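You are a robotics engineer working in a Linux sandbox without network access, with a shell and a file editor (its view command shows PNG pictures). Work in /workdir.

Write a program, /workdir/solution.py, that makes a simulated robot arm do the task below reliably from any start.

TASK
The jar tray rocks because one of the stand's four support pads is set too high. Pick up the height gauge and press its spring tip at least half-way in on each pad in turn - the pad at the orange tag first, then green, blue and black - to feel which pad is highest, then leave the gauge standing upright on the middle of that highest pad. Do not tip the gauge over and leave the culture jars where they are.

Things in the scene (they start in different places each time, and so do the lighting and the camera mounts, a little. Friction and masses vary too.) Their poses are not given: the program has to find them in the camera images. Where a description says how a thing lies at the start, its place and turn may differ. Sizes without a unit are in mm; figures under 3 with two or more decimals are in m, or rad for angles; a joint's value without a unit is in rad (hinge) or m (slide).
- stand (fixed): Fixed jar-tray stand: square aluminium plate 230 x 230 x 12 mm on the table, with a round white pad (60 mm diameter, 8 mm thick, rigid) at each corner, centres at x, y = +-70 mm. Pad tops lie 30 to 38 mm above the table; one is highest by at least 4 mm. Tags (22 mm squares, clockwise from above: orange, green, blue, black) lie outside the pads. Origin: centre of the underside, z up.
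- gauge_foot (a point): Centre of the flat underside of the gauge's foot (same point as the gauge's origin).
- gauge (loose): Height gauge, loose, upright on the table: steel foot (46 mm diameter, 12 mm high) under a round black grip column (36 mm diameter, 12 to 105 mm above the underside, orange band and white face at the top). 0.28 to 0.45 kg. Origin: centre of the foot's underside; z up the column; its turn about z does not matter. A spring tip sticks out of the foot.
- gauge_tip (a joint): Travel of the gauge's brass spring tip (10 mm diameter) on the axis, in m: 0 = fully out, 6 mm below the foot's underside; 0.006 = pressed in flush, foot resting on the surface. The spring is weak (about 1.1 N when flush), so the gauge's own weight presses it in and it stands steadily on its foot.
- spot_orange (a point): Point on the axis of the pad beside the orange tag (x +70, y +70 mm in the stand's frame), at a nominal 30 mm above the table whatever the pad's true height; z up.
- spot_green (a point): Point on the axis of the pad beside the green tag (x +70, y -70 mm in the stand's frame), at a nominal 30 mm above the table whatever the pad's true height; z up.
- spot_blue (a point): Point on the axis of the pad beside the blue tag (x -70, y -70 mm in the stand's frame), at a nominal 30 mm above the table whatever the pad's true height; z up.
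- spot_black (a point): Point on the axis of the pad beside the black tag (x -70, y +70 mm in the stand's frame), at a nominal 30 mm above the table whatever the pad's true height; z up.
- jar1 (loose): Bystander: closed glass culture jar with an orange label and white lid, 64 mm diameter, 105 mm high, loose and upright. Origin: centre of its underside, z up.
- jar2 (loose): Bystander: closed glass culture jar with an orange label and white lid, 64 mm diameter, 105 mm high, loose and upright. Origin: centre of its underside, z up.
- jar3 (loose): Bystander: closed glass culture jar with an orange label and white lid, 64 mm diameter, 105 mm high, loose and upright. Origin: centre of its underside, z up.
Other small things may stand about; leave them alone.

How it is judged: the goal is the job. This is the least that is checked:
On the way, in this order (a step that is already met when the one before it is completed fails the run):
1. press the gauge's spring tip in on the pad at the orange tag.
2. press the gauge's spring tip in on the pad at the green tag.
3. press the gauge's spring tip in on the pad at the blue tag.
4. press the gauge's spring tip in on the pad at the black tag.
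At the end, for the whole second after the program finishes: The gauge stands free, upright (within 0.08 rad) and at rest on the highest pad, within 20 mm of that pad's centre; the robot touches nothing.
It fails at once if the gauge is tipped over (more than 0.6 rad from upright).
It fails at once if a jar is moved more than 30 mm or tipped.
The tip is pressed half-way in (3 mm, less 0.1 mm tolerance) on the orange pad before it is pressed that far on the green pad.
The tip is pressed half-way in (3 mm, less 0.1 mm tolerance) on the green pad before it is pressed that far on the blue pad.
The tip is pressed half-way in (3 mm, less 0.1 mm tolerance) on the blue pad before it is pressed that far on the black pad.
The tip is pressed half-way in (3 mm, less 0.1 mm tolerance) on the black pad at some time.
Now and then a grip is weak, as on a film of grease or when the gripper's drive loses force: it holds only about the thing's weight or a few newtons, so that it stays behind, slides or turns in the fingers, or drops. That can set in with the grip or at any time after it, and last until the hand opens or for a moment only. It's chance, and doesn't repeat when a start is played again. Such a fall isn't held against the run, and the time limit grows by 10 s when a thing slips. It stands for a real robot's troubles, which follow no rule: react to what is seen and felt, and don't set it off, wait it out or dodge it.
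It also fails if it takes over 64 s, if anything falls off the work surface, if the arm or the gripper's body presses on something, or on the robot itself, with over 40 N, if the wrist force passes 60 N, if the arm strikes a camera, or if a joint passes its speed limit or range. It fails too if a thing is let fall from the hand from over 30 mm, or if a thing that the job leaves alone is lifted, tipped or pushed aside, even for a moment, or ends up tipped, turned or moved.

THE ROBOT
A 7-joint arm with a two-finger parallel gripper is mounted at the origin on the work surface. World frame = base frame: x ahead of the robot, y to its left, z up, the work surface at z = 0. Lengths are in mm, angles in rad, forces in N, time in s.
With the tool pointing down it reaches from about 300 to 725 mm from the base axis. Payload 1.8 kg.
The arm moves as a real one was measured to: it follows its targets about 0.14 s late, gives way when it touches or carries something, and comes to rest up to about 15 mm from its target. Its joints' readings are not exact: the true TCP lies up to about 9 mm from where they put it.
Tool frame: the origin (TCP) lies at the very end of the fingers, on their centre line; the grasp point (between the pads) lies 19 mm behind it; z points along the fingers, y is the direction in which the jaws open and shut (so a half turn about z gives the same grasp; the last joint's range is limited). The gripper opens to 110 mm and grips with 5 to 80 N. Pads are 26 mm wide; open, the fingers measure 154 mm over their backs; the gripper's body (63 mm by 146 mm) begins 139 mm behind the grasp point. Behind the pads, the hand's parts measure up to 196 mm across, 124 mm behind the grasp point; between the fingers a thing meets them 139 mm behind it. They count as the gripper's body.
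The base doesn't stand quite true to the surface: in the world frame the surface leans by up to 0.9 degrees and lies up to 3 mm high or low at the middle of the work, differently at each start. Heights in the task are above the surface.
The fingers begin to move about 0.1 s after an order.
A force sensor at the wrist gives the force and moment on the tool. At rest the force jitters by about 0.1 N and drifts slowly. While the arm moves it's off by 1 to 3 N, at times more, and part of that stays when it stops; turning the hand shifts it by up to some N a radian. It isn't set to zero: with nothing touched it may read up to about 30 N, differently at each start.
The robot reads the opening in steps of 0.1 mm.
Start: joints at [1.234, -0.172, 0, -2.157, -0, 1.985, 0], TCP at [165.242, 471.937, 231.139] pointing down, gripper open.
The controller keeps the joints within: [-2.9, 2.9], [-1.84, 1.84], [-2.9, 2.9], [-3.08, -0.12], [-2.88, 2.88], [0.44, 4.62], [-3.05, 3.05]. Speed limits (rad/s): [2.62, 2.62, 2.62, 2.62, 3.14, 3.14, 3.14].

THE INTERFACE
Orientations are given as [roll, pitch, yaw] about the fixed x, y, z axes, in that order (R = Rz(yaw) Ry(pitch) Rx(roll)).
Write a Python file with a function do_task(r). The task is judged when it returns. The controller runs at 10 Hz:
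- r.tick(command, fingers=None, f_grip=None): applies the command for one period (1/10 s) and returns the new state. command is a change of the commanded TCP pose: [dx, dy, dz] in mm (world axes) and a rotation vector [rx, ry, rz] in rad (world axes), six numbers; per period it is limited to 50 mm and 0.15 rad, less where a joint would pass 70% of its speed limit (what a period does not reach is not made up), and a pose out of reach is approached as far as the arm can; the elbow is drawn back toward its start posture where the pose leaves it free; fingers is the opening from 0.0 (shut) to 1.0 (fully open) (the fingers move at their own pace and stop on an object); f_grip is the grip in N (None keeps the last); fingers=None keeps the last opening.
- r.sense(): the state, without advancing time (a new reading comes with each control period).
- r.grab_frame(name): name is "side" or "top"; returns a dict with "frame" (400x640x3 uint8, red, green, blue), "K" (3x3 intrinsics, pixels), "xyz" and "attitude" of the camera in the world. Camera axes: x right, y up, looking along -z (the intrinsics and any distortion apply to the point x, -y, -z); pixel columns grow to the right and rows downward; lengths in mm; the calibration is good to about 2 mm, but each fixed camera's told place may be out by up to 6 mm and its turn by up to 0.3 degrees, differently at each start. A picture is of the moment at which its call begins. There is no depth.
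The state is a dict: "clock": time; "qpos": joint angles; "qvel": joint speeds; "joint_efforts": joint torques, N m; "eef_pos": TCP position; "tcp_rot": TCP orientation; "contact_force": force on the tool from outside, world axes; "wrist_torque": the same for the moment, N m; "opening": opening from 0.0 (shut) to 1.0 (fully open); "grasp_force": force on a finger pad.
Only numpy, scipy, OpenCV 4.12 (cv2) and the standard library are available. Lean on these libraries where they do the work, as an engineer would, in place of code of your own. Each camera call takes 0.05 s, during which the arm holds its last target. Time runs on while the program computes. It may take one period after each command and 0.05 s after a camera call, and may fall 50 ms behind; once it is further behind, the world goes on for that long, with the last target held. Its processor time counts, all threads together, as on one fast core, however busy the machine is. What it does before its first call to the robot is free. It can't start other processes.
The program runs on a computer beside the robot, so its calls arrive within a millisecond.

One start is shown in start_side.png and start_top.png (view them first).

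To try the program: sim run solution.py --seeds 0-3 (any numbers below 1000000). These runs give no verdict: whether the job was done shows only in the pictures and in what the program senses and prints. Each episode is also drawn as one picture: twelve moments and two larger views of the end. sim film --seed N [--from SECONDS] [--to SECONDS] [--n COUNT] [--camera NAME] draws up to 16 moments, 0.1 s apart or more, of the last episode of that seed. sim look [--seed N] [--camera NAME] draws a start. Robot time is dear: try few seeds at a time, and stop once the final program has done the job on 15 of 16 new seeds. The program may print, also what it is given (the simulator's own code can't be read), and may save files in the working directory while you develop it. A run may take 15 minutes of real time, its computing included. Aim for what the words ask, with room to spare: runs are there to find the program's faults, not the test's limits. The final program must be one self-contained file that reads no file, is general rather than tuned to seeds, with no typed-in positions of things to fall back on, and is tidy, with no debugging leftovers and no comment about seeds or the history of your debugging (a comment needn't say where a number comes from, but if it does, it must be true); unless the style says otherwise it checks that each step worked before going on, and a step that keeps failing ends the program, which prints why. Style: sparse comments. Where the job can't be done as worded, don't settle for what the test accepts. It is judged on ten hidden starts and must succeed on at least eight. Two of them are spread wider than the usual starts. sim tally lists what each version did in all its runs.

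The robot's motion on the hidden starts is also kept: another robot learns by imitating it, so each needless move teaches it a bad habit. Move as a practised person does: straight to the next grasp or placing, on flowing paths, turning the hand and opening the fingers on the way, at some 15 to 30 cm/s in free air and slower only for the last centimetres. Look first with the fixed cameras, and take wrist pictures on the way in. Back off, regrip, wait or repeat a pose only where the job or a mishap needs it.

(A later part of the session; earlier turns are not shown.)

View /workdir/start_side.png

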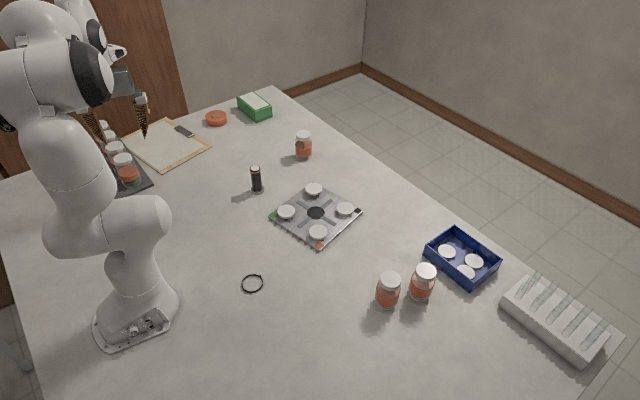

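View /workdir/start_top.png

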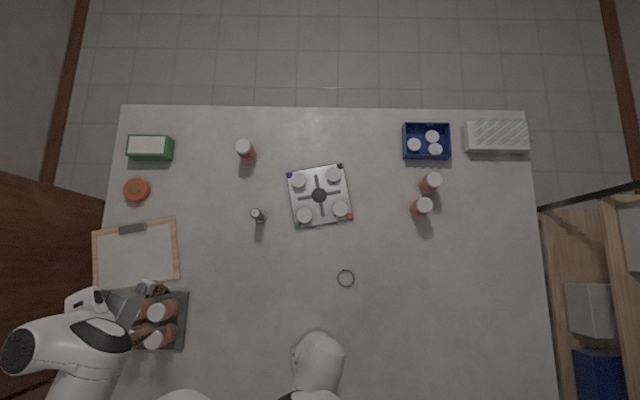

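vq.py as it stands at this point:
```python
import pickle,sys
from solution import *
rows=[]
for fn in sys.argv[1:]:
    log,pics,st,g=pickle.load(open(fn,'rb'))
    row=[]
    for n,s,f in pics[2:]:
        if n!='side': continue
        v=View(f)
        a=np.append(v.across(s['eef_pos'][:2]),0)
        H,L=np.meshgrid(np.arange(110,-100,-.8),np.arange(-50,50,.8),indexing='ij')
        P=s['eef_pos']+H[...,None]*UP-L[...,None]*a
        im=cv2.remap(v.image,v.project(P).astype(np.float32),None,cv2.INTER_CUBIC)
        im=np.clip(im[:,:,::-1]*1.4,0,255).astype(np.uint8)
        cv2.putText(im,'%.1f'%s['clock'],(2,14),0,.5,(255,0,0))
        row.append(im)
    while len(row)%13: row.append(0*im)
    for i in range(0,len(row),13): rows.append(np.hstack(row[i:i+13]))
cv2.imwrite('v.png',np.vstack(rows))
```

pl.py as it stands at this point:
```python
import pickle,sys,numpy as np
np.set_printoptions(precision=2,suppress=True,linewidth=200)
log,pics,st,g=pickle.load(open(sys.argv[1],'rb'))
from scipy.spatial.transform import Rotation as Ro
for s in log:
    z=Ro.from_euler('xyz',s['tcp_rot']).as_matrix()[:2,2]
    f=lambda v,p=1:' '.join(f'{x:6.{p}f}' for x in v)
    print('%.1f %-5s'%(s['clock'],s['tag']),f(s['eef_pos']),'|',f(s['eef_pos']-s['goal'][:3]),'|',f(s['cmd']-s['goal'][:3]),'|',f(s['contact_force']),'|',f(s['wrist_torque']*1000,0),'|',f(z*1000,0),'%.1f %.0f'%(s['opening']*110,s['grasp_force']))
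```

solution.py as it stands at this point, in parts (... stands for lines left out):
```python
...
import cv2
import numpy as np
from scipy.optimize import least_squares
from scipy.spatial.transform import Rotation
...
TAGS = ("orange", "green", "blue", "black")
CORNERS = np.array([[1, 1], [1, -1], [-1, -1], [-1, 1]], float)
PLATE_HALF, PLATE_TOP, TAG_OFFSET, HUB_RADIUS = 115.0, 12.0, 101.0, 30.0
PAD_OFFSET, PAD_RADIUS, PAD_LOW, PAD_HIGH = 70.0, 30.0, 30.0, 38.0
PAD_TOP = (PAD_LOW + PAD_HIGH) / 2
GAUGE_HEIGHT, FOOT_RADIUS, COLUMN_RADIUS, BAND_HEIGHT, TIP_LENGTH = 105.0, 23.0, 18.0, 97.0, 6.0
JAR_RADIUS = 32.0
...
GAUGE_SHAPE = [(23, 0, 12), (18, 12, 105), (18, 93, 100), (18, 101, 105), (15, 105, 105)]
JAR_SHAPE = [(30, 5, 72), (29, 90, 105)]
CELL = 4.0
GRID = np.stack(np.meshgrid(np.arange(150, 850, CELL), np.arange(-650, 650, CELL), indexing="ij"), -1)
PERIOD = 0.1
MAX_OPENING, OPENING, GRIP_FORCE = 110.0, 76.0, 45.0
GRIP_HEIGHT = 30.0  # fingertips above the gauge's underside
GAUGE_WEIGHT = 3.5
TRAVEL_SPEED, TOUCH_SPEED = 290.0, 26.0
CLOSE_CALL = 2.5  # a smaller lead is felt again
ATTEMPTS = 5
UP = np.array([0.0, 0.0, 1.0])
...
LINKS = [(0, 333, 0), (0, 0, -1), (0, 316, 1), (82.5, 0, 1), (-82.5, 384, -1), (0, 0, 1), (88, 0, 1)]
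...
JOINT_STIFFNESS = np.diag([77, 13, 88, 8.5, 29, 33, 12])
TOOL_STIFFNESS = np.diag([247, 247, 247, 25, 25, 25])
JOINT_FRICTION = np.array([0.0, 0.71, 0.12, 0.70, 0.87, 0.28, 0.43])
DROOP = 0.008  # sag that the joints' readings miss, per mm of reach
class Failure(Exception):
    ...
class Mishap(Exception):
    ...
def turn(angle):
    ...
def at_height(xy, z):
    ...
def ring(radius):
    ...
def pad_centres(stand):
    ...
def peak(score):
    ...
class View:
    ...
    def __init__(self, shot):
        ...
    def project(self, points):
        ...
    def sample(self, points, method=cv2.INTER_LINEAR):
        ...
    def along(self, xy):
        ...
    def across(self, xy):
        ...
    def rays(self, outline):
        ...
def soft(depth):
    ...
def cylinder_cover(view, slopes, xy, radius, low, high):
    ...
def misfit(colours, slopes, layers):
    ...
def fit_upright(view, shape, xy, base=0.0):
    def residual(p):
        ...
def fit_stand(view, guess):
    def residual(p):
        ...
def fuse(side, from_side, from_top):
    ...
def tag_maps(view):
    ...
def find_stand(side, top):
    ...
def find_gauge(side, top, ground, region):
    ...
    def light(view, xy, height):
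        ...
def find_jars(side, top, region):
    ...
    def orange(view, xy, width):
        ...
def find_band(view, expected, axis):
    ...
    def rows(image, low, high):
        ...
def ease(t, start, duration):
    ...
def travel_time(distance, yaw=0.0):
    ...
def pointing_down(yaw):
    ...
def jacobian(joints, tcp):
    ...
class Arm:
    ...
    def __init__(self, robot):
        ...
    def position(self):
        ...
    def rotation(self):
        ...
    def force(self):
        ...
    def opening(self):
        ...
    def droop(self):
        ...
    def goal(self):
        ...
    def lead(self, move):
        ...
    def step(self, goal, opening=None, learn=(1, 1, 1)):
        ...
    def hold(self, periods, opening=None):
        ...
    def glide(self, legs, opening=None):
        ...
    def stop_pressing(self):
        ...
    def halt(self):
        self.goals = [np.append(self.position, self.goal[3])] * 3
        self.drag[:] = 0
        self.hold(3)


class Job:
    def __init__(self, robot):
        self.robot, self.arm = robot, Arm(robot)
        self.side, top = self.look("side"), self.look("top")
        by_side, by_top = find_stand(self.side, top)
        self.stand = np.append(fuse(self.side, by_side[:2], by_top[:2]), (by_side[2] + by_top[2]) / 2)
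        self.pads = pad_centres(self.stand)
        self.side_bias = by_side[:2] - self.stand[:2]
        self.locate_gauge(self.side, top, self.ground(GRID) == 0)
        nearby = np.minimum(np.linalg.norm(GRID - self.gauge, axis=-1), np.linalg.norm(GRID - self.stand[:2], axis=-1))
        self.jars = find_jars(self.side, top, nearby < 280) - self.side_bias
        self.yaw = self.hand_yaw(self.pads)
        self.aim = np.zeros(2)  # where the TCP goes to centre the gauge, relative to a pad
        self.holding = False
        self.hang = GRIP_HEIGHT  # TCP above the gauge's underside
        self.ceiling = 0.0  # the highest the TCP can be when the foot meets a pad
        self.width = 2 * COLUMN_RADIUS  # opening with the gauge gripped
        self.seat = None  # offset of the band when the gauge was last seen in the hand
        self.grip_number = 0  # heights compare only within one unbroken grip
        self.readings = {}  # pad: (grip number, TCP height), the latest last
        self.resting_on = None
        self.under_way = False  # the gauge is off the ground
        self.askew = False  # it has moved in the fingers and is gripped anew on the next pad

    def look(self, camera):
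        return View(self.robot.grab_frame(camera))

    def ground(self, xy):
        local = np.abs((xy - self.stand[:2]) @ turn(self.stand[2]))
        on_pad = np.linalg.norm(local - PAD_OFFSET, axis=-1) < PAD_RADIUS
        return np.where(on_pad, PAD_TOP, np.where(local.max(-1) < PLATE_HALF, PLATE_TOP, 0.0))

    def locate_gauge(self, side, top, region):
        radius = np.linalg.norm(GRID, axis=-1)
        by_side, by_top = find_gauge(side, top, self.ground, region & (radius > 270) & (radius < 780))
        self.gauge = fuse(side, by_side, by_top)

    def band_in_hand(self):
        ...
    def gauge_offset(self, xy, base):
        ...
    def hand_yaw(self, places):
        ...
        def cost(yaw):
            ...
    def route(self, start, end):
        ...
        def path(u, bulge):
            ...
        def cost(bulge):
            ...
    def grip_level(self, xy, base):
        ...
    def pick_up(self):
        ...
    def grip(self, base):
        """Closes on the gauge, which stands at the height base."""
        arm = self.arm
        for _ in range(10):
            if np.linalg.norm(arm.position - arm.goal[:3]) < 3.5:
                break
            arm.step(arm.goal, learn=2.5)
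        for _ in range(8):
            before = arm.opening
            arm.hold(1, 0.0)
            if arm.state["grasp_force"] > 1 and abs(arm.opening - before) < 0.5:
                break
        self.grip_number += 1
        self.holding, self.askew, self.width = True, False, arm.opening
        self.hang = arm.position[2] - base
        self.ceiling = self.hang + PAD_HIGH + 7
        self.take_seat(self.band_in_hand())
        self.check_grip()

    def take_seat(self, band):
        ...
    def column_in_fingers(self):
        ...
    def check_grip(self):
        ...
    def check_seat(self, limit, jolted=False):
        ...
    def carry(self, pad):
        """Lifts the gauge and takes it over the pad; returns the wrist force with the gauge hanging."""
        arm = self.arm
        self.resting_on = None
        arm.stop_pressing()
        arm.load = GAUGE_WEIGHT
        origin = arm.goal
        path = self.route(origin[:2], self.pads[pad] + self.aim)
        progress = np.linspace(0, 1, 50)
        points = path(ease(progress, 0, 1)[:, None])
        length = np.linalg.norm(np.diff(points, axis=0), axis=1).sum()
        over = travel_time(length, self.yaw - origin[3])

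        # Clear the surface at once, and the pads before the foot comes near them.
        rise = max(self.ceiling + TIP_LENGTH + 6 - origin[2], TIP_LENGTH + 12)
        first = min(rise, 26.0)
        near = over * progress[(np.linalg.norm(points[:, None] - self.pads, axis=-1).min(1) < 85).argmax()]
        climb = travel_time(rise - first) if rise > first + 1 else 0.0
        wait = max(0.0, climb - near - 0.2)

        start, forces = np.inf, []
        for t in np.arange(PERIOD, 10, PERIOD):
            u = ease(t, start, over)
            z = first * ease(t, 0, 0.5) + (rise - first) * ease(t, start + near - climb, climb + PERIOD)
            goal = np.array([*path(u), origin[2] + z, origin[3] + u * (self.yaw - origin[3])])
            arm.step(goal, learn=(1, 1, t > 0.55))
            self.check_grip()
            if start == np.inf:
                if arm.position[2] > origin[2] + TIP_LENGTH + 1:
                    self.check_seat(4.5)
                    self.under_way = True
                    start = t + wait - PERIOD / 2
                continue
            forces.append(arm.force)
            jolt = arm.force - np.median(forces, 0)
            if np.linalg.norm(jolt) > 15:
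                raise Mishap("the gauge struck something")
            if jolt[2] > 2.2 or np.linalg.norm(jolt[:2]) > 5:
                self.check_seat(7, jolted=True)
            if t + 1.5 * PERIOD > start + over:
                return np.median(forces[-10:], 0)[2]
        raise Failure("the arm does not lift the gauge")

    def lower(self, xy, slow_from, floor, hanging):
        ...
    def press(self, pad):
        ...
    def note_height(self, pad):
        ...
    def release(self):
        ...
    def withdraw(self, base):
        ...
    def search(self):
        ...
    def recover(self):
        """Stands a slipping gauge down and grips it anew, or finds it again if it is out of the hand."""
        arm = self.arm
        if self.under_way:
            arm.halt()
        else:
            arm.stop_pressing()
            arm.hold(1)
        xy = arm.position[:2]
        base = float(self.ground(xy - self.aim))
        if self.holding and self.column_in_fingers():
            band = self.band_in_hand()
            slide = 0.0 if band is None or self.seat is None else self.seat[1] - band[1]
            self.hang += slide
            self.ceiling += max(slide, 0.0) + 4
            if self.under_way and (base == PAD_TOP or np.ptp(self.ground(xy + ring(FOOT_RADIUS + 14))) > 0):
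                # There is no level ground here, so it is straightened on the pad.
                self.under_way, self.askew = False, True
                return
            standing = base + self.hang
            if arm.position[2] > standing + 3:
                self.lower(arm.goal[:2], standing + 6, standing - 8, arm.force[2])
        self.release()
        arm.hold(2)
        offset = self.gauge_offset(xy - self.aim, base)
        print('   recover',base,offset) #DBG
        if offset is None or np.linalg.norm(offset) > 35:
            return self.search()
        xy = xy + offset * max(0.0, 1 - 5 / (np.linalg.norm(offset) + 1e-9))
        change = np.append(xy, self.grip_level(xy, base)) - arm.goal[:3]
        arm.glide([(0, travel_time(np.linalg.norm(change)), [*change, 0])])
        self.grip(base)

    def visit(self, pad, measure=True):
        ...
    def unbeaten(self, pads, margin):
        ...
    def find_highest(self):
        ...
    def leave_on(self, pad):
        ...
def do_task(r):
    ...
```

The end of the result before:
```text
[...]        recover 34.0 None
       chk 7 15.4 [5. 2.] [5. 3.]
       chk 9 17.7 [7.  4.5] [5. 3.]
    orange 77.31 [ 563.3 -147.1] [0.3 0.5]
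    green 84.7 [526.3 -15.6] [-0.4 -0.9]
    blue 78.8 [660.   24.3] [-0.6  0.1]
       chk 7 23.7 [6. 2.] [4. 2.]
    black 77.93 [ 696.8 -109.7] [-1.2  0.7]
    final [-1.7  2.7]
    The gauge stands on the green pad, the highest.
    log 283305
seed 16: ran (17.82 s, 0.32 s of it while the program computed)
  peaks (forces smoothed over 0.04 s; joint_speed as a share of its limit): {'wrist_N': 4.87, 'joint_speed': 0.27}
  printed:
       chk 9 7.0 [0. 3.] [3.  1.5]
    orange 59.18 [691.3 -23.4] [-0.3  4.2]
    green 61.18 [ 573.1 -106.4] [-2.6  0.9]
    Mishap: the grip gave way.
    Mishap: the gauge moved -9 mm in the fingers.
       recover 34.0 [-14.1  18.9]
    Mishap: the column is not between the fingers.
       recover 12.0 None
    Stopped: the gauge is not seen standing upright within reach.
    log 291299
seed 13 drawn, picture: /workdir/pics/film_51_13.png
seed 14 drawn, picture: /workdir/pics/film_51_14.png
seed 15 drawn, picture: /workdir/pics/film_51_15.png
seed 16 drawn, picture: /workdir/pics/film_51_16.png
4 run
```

```bash
cd /workdir; python3 vq.py data/r283305.pkl data/r291299.pkl;  python3 pl.py data/r283305.pkl | sed -n '48,100p' | cut -c1-160; echo;  python3 pl.py data/r291299.pkl | sed -n '90,135p' | cut -c1-160
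```

View /workdir/v.png

```text
5.2 carry  536.5  125.1   67.7 |   -1.1   37.5  -10.3 |   -6.5   -2.6   16.5 |    0.0   -1.2   -2.1 |    125    -85     22 |      1      3 33.4 45
5.3 carry  539.5   96.5   76.6 |   -0.9   37.7   -6.8 |   -7.0   -2.2   16.3 |   -0.5   -1.0    0.4 |     96    -66     32 |      5     -1 33.4 45
5.4 carry  541.9   68.2   85.3 |   -1.3   37.8    0.3 |   -7.4   -0.1   15.4 |   -0.1   -0.7    3.8 |    144      2     29 |      9      0 36.1 45
5.5 halt   544.3   44.4   92.6 |    2.4  -23.8    7.3 |   -0.3    1.8   10.5 |   -0.9   -6.0    2.5 |   -539    -55      6 |     13      3 36.5 45
5.6 halt   545.0   44.5   94.7 |    3.1  -23.7    9.4 |   -0.2    1.8   10.5 |   -0.4   -3.5    0.5 |   -241     12     25 |     16      6 36.5 45
5.7 halt   543.1   58.6   94.2 |    1.2   -9.6    8.9 |   -0.2    1.8   10.5 |   -1.5   -1.9    1.9 |     57    -10     35 |     14      8 36.5 45
5.9 carry  540.2   73.0   93.6 |   -1.7    4.8   -3.1 |    0.6    1.3   15.7 |   -0.9   -0.1   -1.1 |    275   -100     32 |      9     10 36.5 45
6.0 carry  539.5   74.2   96.4 |   -2.4    6.0   -6.8 |    0.7    0.7   15.8 |   -1.1    0.1   -0.4 |    230     21     28 |      3      5 36.5 45
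6.1 carry  541.4   73.7  102.8 |   -0.5    5.5   -8.3 |    0.9   -0.0   15.8 |   -1.3    0.1    1.3 |    200     -3     30 |      0     -1 36.5 45
6.2 carry  544.5   73.2  116.5 |    2.6    5.0  -20.9 |    0.9   -0.7   15.9 |   -0.7   -0.9    1.9 |    106    -87     27 |      2     -4 36.5 45
6.3 carry  544.6   72.8  130.7 |    2.7    4.6  -15.7 |    0.5   -1.3   16.0 |   -1.3   -0.5    2.9 |     92    -48     32 |     -1     -6 36.5 45
6.4 carry  545.5   72.5  146.6 |    3.5    5.9   -3.2 |    0.2   -2.4   16.1 |   -0.8   -1.6    4.0 |    122    -72     30 |      2     -3 36.5 45
6.5 carry  546.0   70.7  157.6 |    3.3   11.7    7.7 |   -2.5   -4.1   15.5 |    0.1    0.3    3.3 |    189    -64     21 |      8      0 36.5 45
6.6 carry  546.0   64.5  162.3 |    2.2   19.0   12.4 |   -7.3   -4.8   13.7 |   -0.4    0.5    3.0 |    202    -19     36 |     11      2 36.5 45
6.7 carry  545.5   52.7  162.0 |    0.0   25.6   12.0 |   -9.6   -4.9   11.8 |   -0.9   -0.4    3.4 |    214    -59     30 |      9      3 36.5 45
6.8 carry  543.5   35.0  159.0 |   -3.9   30.3    9.0 |   -9.7   -4.3   10.4 |   -1.5    0.6    1.7 |    200    -31     30 |      3      2 36.5 45
6.9 carry  542.4   12.3  157.0 |   -7.3   32.5    7.0 |   -1.8   -2.9    7.1 |   -1.7   -0.2    2.0 |    148     31     25 |     -2      2 36.5 45
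7.0 carry  543.0  -13.3  156.4 |   -8.9   33.0    6.5 |    6.4   -1.7    3.2 |   -3.2    0.4    2.7 |    122     42     23 |     -2      1 36.5 45
7.1 carry  546.7  -40.2  155.5 |   -7.5   31.7    5.5 |    7.0   -2.0    2.5 |   -0.6   -0.3    2.3 |     73    -33     31 |     -1     -2 36.5 45
7.2 carry  551.6  -66.6  153.7 |   -4.6   29.0    3.8 |    7.5   -2.1    1.9 |    0.1   -1.6    0.9 |     56    -82     25 |     -1     -4 36.5 45
7.3 carry  555.9  -91.4  151.6 |   -2.1   24.4    1.7 |    7.6   -2.2    1.5 |   -1.1   -2.8    2.6 |     29    -87     30 |     -0     -6 36.5 45
7.4 carry  558.8 -113.3  149.8 |   -0.5   18.2   -0.1 |    7.5   -2.2    1.3 |    0.3   -1.4    1.5 |     -1    -87     22 |     -0     -7 36.5 45
7.5 carry  560.6 -131.0  148.8 |    0.4   10.7   -1.1 |    7.3   -2.1    1.3 |   -0.2   -1.6    1.4 |    -35    -74     25 |     -1     -8 36.5 45
7.6 press  561.9 -143.4  148.2 |    1.3    2.4    0.8 |    7.7   -2.1    0.0 |   -0.6   -2.7    2.7 |    -33    -87     25 |     -1     -8 36.5 45
7.7 press  561.3 -149.8  146.6 |    0.7   -4.0    3.7 |   -1.2    0.9   -1.1 |   -1.2   -2.2    2.1 |     -4      1     17 |     -2     -7 36.5 45
7.8 press  559.5 -150.8  143.8 |   -1.1   -5.0    4.1 |   -1.4    2.0   -1.1 |   -1.0   -1.7    2.5 |     11    -55     23 |     -5     -6 36.5 45
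7.9 press  558.5 -148.6  140.5 |   -2.1   -2.8    3.4 |   -1.2    3.0   -1.1 |   -0.1   -1.8    2.6 |     76    -64     21 |     -5     -4 36.5 45
8.0 press  558.2 -145.6  137.5 |   -2.5    0.2    3.0 |   -0.8    3.6   -1.1 |   -1.3   -0.4    2.0 |    114    -64     31 |     -5     -3 36.5 45
8.1 press  558.1 -143.5  135.1 |   -2.5    2.3    3.2 |   -0.3    3.6   -1.1 |   -1.4   -0.3    2.2 |    118    -66     23 |     -4     -2 36.5 45
8.2 press  558.2 -142.8  133.0 |   -2.4    3.0    3.7 |    0.2    3.2   -1.1 |   -1.0   -0.6    2.8 |    115    -69     28 |     -3     -1 36.5 45
8.3 press  558.5 -143.2  130.8 |   -2.1    2.6    4.1 |    0.6    2.6   -1.1 |   -1.4   -0.8    2.1 |     96    -65     17 |     -2     -1 36.5 45
8.4 press  558.9 -144.1  128.3 |   -1.8    1.7    4.2 |    1.0    2.1   -1.0 |   -1.5   -1.3    2.4 |     87    -61     30 |     -2     -1 36.5 45
8.5 press  559.2 -144.9  125.7 |   -1.4    0.9    4.2 |    1.4    1.8   -1.0 |   -0.8   -1.4    2.6 |     81    -57     30 |     -1     -1 36.5 45
8.6 press  559.6 -145.4  123.0 |   -1.0    0.4    4.1 |    1.6    1.6   -1.0 |   -1.4   -0.6    2.5 |     76    -56     26 |     -1     -1 36.5 45
8.7 press  560.0 -145.6  120.3 |   -0.6    0.2    4.0 |    1.8    1.5   -0.9 |   -0.6   -0.6    2.3 |     77    -70     25 |     -1     -1 36.5 45
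8.8 press  560.3 -145.6  117.6 |   -0.3    0.2    3.9 |    1.9    1.5   -0.9 |   -1.3   -1.0    1.8 |     79    -64     21 |     -1     -0 36.5 45
8.9 press  560.6 -145.5  115.0 |   -0.1    0.3    3.9 |    1.9    1.5   -0.9 |   -0.9   -1.3    2.3 |     82    -68     25 |     -1     -0 36.5 45
9.0 press  560.7 -145.4  112.5 |    0.1    0.4    4.0 |    1.9    1.5   -0.9 |   -0.7   -1.1    2.2 |     87    -68     24 |     -1      0 36.5 45
9.1 press  560.8 -145.4  109.9 |    0.1    0.4    4.0 |    1.8    1.4   -0.8 |   -0.6   -1.1    2.2 |     88    -64     20 |     -0      1 36.5 45
9.2 press  560.8 -145.3  107.4 |    0.2    0.5    4.1 |    1.8    1.4   -0.8 |   -1.2   -1.0    2.2 |     91    -60     23 |     -0      1 36.5 45
9.3 press  560.8 -145.3  104.8 |    0.2    0.5    4.1 |    1.7    1.3   -0.8 |   -0.8   -1.1    2.3 |     75    -59     34 |     -0      1 36.5 45
9.4 press  560.8 -145.3  102.2 |    0.1    0.5    4.1 |    1.7    1.2   -0.8 |   -1.1   -0.5    2.1 |     83    -64     20 |      0      2 36.5 45
9.5 press  560.8 -145.3   99.6 |    0.1    0.6    4.1 |    1.6    1.1   -0.8 |   -0.8   -0.9    2.6 |     81    -58     22 |      0      2 36.5 45
9.6 recov  560.6 -145.2   97.4 |   -0.0    0.7   -2.2 |    1.6    1.0   -0.8 |   -1.6   -0.9    1.7 |     60    -61     26 |     -0      3 36.5 45
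9.8 relea  560.4 -144.9   96.7 |   -0.2    0.9   -0.7 |    0.2    1.3  -10.8 |   -1.0   -1.3    2.5 |     61    -64     24 |     -1      4 36.5 45
9.9 relea  559.7 -144.6   94.0 |   -0.9    1.2   -3.4 |    0.1    1.3  -10.8 |   -0.8   -0.3    2.9 |     71    -62     29 |     -4      5 62.0 0
10.0 recov  559.2 -144.3   90.1 |   -1.4    1.5   -7.3 |    0.1    1.3  -10.8 |   -0.4   -0.6    2.3 |     73    -70     15 |     -7      5 74.3 0
10.1 recov  559.2 -144.0   87.5 |   -1.5    1.8   -9.9 |    0.1    1.4  -10.8 |   -0.4   -0.7    2.2 |     68    -86     30 |     -9      6 75.8 0
10.2 withd  559.4 -143.8   86.6 |   -1.2    2.0  -14.0 |   -0.8    1.3   -1.6 |   -1.2   -0.9    2.4 |     66    -36     22 |     -9      7 76.0 0
10.3 withd  560.5 -143.5   88.0 |   -0.1    2.3  -21.4 |    2.0   -0.8   -0.1 |   -1.6   -1.2    1.3 |     56    -46     27 |     -6      7 76.0 0
10.4 withd  562.7 -143.5   94.0 |    2.1    2.3  -28.6 |    1.9   -0.9    1.1 |   -1.1   -0.7    1.0 |     56    -68     18 |     -5      3 76.0 0
10.5 withd  564.6 -143.2  105.3 |    3.9    2.6  -32.1 |    1.7   -1.3    2.4 |   -1.4   -2.0    3.0 |     86    -95     23 |     -7     -2 76.0 0
10.6 withd  566.0 -142.6  121.1 |    5.4    3.2  -30.4 |    1.2   -1.6    3.7 |   -1.3   -0.9    0.9 |    102    -91     23 |     -6     -4 76.0 0

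9.5 press  573.1 -106.4   61.4 |   -2.6    0.9    6.4 |    6.6   -0.6    7.0 |    1.1   -0.7    2.5 |   -176    289     62 |      1      3 33.3 45
9.7 carry  573.4 -106.4   61.6 |   -2.3    0.9   -2.0 |    4.1   -0.2   15.0 |    1.9   -0.8   -0.2 |   -203    -20     63 |      2      4 33.3 45
9.8 carry  574.9 -106.3   62.9 |   -0.8    1.0   -6.1 |    9.4   -1.8   16.0 |    2.1   -1.1   -1.4 |   -224      7     60 |      4      4 33.3 45
9.9 carry  577.8 -105.7   67.1 |    2.1    1.6   -8.6 |    9.2   -2.6   16.2 |    3.1   -0.8   -2.0 |   -154    -83     64 |      5      4 33.3 45
10.0 carry  581.1 -105.8   72.6 |    5.4    1.5   -8.6 |    8.9   -2.8   16.3 |    2.6    0.2   -1.8 |   -163   -143     61 |      4      1 33.3 45
10.1 carry  584.2 -105.8   79.7 |   12.6   -4.3   -3.7 |   -0.3   -0.9   16.2 |    2.5   -1.4   -1.5 |   -225   -169     67 |      6     -4 33.3 45
10.2 carry  582.3 -103.4   82.4 |   17.5  -11.8   -1.0 |   -0.9   -1.0   15.4 |    3.5   -1.6   -2.2 |   -306   -266     63 |      8     -6 33.3 45
10.3 carry  575.1  -96.6   83.4 |   19.9  -18.5    0.1 |   -1.9   -1.1   15.4 |    3.1   -2.2   -0.7 |   -317   -218     71 |      3     -5 33.3 45
10.4 carry  565.6  -85.3   84.0 |   21.8  -23.4    0.7 |   -2.7   -1.0   15.3 |    1.6   -1.2    1.1 |   -263   -197     66 |     -1     -3 36.1 0
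10.5 halt   557.6  -72.8   86.6 |   -8.0   12.5    2.6 |    4.0   -1.6   11.6 |   -1.5    3.0    0.6 |    506    684     69 |     -0     -1 36.5 0
10.6 halt   559.7  -72.3   90.1 |   -5.9   13.0    6.1 |    4.0   -1.6   11.5 |    1.8    0.0    2.2 |    114    102     78 |      6     -1 36.5 0
10.7 halt   562.5  -77.2   92.5 |   -3.2    8.1    8.5 |    4.0   -1.6   11.5 |    2.4    0.5    2.5 |     66     47     74 |     11     -3 36.5 1
10.9 carry  563.1  -81.1   94.0 |   -2.5    4.2   -1.0 |    5.2   -1.8   16.1 |    1.3    0.1    0.6 |    127     74     57 |     10     -4 36.5 1
11.0 carry  563.5  -81.2   98.0 |   -2.1    4.1   -3.5 |    5.3   -2.6   16.2 |    1.2    0.2    1.8 |    122    111     62 |      5     -3 36.5 1
11.1 carry  565.5  -81.3  103.8 |   -0.2    4.0   -5.7 |    5.4   -3.4   16.3 |    1.7   -1.5   -1.0 |     66     91     66 |      1     -2 36.5 2
11.2 recov  567.9  -81.6  110.2 |    2.2    3.7    6.4 |    5.4   -3.8   16.3 |    1.9    0.1    0.3 |     59     71     74 |     -2     -2 36.5 2
11.4 relea  567.8  -81.6  110.4 |    2.2    3.7    0.2 |    3.9   -3.7    6.3 |    1.8    0.1   -0.7 |     28     19     60 |     -2     -2 36.5 2
11.5 relea  567.9  -81.7  110.6 |    2.2    3.6    0.4 |    3.9   -3.7    6.3 |    2.3   -0.2    2.3 |    -59    -88     66 |     -2     -2 62.0 0
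11.6 recov  568.0  -81.7  110.7 |    2.3    3.6    0.5 |    3.9   -3.7    6.3 |    2.4   -0.4    2.6 |     -9   -100     65 |     -2     -2 74.3 0
11.7 recov  568.0  -81.8  110.7 |    2.3    3.5    0.5 |    3.9   -3.7    6.3 |    2.0   -0.3    2.5 |    -14    -80     61 |     -2     -2 75.8 0
11.8 recov  567.9  -81.9  110.6 |    2.8    2.2    3.3 |   -1.5   -2.5    1.1 |    2.6   -0.3    2.8 |    -22   -139     71 |     -2     -2 76.0 0
11.9 recov  567.0  -81.7  109.0 |    3.4   -0.7    9.5 |    1.6   -3.1   -2.9 |    2.3    0.1    4.2 |      1    -50     65 |     -3     -2 76.0 0
12.0 recov  565.4  -80.3  103.6 |    4.0   -3.7   15.1 |    1.4   -3.4   -3.0 |    1.8    0.3    4.5 |    -22    -24     60 |     -3     -1 76.0 0
12.1 recov  563.6  -77.5   94.0 |    4.4   -5.5   16.8 |    1.2   -3.6   -3.1 |    2.3   -0.6    3.8 |   -110   -101     72 |     -3     -1 76.0 0
12.2 recov  561.7  -74.1   81.6 |    4.1   -5.6   13.3 |    1.0   -3.7   -3.3 |    2.2   -0.7    3.4 |   -123   -140     58 |     -3     -1 76.0 0
12.3 recov  559.3  -70.8   69.7 |    2.5   -4.1    5.5 |    0.8   -3.6   -3.3 |    1.7   -0.5    3.0 |   -102   -135     60 |     -5     -0 76.0 0
12.4 recov  557.3  -68.4   61.3 |    0.5   -1.7   -2.7 |    0.6   -3.5   -3.1 |    1.8   -0.6    1.7 |    -89   -133     69 |     -7      1 76.0 0
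12.5 grip   556.3  -67.4   58.1 |   -0.4   -0.7   -5.9 |    0.6   -3.4   -2.6 |    2.5   -1.1    2.5 |   -105   -135     68 |     -9      1 76.0 0
12.6 grip   556.7  -67.4   58.1 |   -0.0   -0.7   -5.9 |    0.5   -3.4   -2.6 |    1.9   -0.9    2.5 |   -130   -140     67 |     -7      1 50.1 0
12.7 grip   557.3  -67.5   58.2 |    0.5   -0.8   -5.8 |    0.6   -3.4   -2.6 |    2.4   -0.7    2.7 |   -120   -157     65 |     -6      1 12.1 0
12.8 grip   557.6  -67.5   58.3 |    0.8   -0.8   -5.7 |    0.6   -3.4   -2.6 |    2.3   -0.8    2.7 |   -139   -153     66 |     -5      1 1.5 0
12.9 grip   557.8  -67.5   58.3 |    1.0   -0.8   -5.7 |    0.6   -3.4   -2.6 |    2.3   -0.5    2.6 |   -122   -146     68 |     -4      0 0.5 0
13.0 grip   558.0  -67.6   58.4 |    1.2   -0.9   -5.6 |    0.6   -3.4   -2.6 |    2.1   -0.9    3.0 |   -123   -149     62 |     -4      0 0.5 0
13.1 grip   558.1  -67.6   58.4 |    1.4   -0.9   -5.6 |    0.6   -3.4   -2.6 |    2.4   -0.7    2.6 |   -126   -147     67 |     -3      0 0.5 0
13.2 grip   558.2  -67.6   58.4 |    1.5   -0.9   -5.6 |    0.6   -3.4   -2.6 |    2.4   -0.8    2.8 |   -134   -153     65 |     -3      0 0.5 0
13.4 recov  558.5  -67.6   58.4 |    1.7   -0.9    0.0 |    0.6   -3.4   -2.6 |    2.1   -0.6    3.1 |   -115   -150     71 |     -2      0 0.5 0
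13.5 relea  558.6  -67.6   57.7 |    1.8   -1.0   -0.7 |    0.6   -3.4   -2.6 |    2.9   -0.6    3.1 |   -126   -165     70 |     -0     -0 0.5 0
13.6 relea  557.9  -67.6   56.7 |    1.2   -0.9   -1.7 |    0.6   -3.4   -2.6 |    2.8   -1.2    3.5 |   -129   -126     65 |     -0     -0 26.3 0
13.7 recov  557.5  -67.5   56.2 |    0.7   -0.8   -2.2 |    0.5   -3.4   -2.6 |    2.7   -0.6    3.0 |   -122   -137     66 |     -0     -0 64.1 0
13.8 recov  557.4  -67.5   56.1 |    0.7   -0.8   -2.3 |    0.5   -3.4   -2.6 |    2.8   -0.9    3.0 |   -128   -134     68 |     -0     -0 74.6 0
13.9 withd  557.5  -67.5   56.1 |    0.7   -0.8   -5.5 |   -1.6   -3.2    6.6 |    2.5   -0.8    2.9 |   -133   -154     73 |     -0     -0 76.0 0
14.0 withd  558.1  -67.5   57.4 |    1.4   -0.8  -13.4 |    3.3   -3.7    6.5 |    2.2   -0.4    1.3 |   -121   -120     64 |      2     -0 76.0 0
14.1 withd  559.5  -67.4   62.6 |    2.8   -0.7  -22.2 |    3.2   -3.7    6.8 |    1.7   -1.8    1.6 |   -115   -118     66 |      2     -0 76.0 0
14.2 withd  561.1  -67.3   73.4 |    4.3   -0.6  -28.8 |    2.9   -3.7    7.3 |    3.3    0.1    1.8 |   -114   -161     75 |      1      1 76.0 0
14.3 withd  562.3  -67.2   89.7 |    5.6   -0.5  -31.2 |    2.4   -3.7    8.0 |    2.3   -0.4    0.5 |   -116   -158     60 |     -0      1 76.0 0
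14.4 withd  562.9  -67.0  109.7 |    6.2   -0.3  -28.9 |    1.7   -3.7    8.7 |    3.0    0.6    2.0 |   -130   -170     67 |      1      2 76.0 0
```

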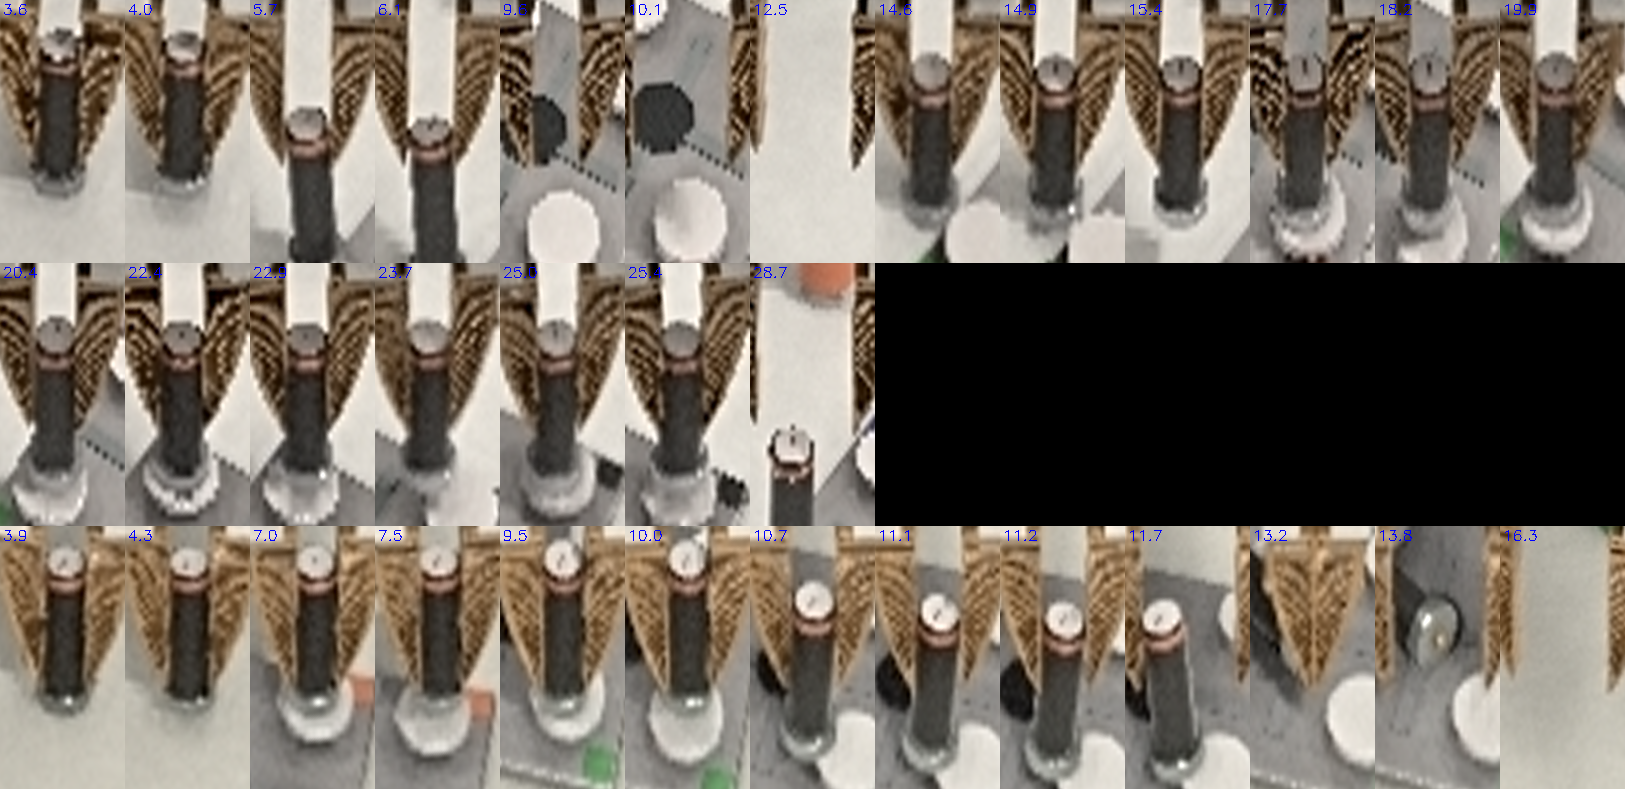

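```bash
cd /workdir; python3 - <<'E'
s=open('solution.py').read()
def rep(a,b):
    global s
    assert s.count(a)==1,(s.count(a),a)
    s=s.replace(a,b)
def between(a,b,new):
    global s
    i=s.index(a);j=s.index(b,i)
    s=s[:i]+new+s[j:]
rep('''        self.goals = [np.append(self.position, self.goal[3])] * 3
        self.drag[:] = 0
        self.hold(3)
''','''        self.goals = [np.append((self.position + self.goal[:3]) / 2, self.goal[3])] * 3
        self.hold(3)
''')
rep('''            if arm.state["grasp_force"] > 1 and abs(arm.opening - before) < 0.5:''','''            if arm.opening < 20 or (arm.state["grasp_force"] > 1 and abs(arm.opening - before) < 0.5):''')
rep("origin[2], TIP_LENGTH + 12)","origin[2], 0.0 if self.under_way else TIP_LENGTH + 12)")
rep("                if arm.position[2] > origin[2] + TIP_LENGTH + 1:","                if rise < 12 or arm.position[2] > origin[2] + TIP_LENGTH + 1:")
between("        if self.under_way:\n            arm.halt()","            standing = base",'''        if self.under_way:
            arm.halt()
        else:
            arm.stop_pressing()
            arm.hold(1)
        xy = arm.position[:2]
        base = float(self.ground(xy - self.aim))
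        if self.holding and self.column_in_fingers():
            band = self.band_in_hand()
            slide = 0.0 if band is None or self.seat is None else self.seat[1] - band[1]
            self.hang += slide
            self.ceiling += max(slide, 0.0) + 4
            if self.under_way and not self.can_stand(xy - self.aim):
                self.detours += 1
                if self.detours > 1:
                    # It stays behind on an edge: a new bite, too brief to let it topple.
                    arm.hold(2, 2 * COLUMN_RADIUS + 10)
                    arm.hold(2, 0.0)
                if self.detours < 3:
                    return
''')
rep('''    def locate_gauge(self''','''    def can_stand(self, xy):
        """Whether the gauge can be put down here: on level ground, but not on a pad out of turn."""
        gaps = np.linalg.norm(self.pads - xy, axis=1)
        if gaps.min() < 14:
            return gaps.argmin() <= len(self.readings)
        return np.ptp(self.ground(xy + ring(FOOT_RADIUS + 14))) == 0 and gaps.min() > PAD_RADIUS

    def locate_gauge(self''')
rep('''        self.askew = False  # it has moved in the fingers and is gripped anew on the next pad
''','''        self.askew = 0  # slips with nowhere to stand it, made good on the next pad
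''')
s=s.replace("self.detours","self.askew").replace("self.holding, self.askew, self.width = True, False,","self.holding, self.askew, self.width = True, 0,")
open('solution.py','w').write(s)
E
sed 's/^INJ={}/INJ={283305:(5.2,5,36.5,1),291299:(10.2,5,36.5,0)}/' wrap.py | cat solution.py - > dev.py; sim run dev.py --seeds 3,15,16 | grep -v 'chk 5'; python3 vq.py data/r285848.pkl data/r291299.pkl
```

View /workdir/v.png

```text
seed 3: ran (19.55 s, 0.25 s of it while the program computed)
  peaks (forces smoothed over 0.04 s; joint_speed as a share of its limit): {'wrist_N': 6.03, 'joint_speed': 0.36}
  printed:
       chk 4.5 4.6 [-7. -4.] [-7.  -3.5]
       chk 9 7.5 [ 0. -1.] [-7.  -3.5]
    orange 56.73 [562.   -1.7] [0.3 0.4]
       chk 4.5 7.9 [ 0.  -0.5] [ 0. -1.]
    green 62.84 [ 633.2 -123.1] [-0.3  2.7]
       chk 4.5 10.1 [0.  0.5] [0. 1.]
    blue 54.01 [ 511.6 -195. ] [-0.9  0.4]
       chk 4.5 12.7 [1. 2.] [1.  2.5]
       chk 7 13.3 [2. 2.] [1.  2.5]
    black 54.07 [445.6 -74.5] [ 1.3 -0.3]
       chk 4.5 15.2 [2. 1.] [2. 1.]
    final [1.3 1.1]
    The gauge stands on the green pad, the highest.
    log 285848
seed 15: ran (11.29 s, 0.29 s of it while the program computed)
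  peaks (forces smoothed over 0.04 s; joint_speed as a share of its limit): {'wrist_N': 3.84, 'joint_speed': 0.17}
  printed:
       chk 4.5 4.0 [1.  2.5] [1.  3.5]
    Mishap: the grip gave way.
       chk 4.5 6.1 [ 6. -6.] [1.  3.5]
    Mishap: the gauge moved -10 mm in the fingers.
    Mishap: the column is not between the fingers.
       recover 0.0 None
    Stopped: the gauge is not seen standing upright within reach.
    log 283305
seed 16: ran (28.42 s, 0.23 s of it while the program computed)
  peaks (forces smoothed over 0.04 s; joint_speed as a share of its limit): {'wrist_N': 6.2, 'joint_speed': 0.27}
  printed:
       chk 4.5 4.3 [2. 2.] [3. 2.]
       chk 7 5.1 [1.  2.5] [3. 2.]
       chk 9 7.1 [0. 3.] [3. 2.]
    orange 59.18 [691.3 -23.5] [-0.2  4. ]
       chk 4.5 7.5 [1.  2.5] [0. 3.]
    green 61.2 [ 573.  -106.4] [-2.7  0.9]
       chk 4.5 9.9 [3. 3.] [3. 3.]
    Mishap: the grip gave way.
       recover 12.0 [-3.   4.3]
       chk 4.5 13.6 [ 2. -1.] [ 2. -1.]
       chk 9 15.7 [ 3. -1.] [ 2. -1.]
    blue 76.76 [496.7   6.1] [ 0.3 -0.2]
       chk 4.5 16.1 [ 3. -1.] [ 3. -1.]
    black 69.38 [610.9  86.2] [-0.6 -0.2]
       chk 4.5 18.8 [ 2.  -0.5] [ 1.  -0.5]
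    orange 69.01 [690.1 -26.9] [-0.9  0.5]
       chk 4.5 21.4 [0. 0.] [0. 0.]
    green 70.94 [ 573.  -105.4] [-2.5  1.9]
       chk 4.5 24.0 [ 2.  -0.5] [ 2.  -0.5]
    final [-2.3  0.2]
    The gauge stands on the blue pad, the highest.
    log 291299
seed 3 drawn, picture: /workdir/pics/film_54_3.png
seed 15 drawn, picture: /workdir/pics/film_54_15.png
seed 16 drawn, picture: /workdir/pics/film_54_16.png
3 run
```

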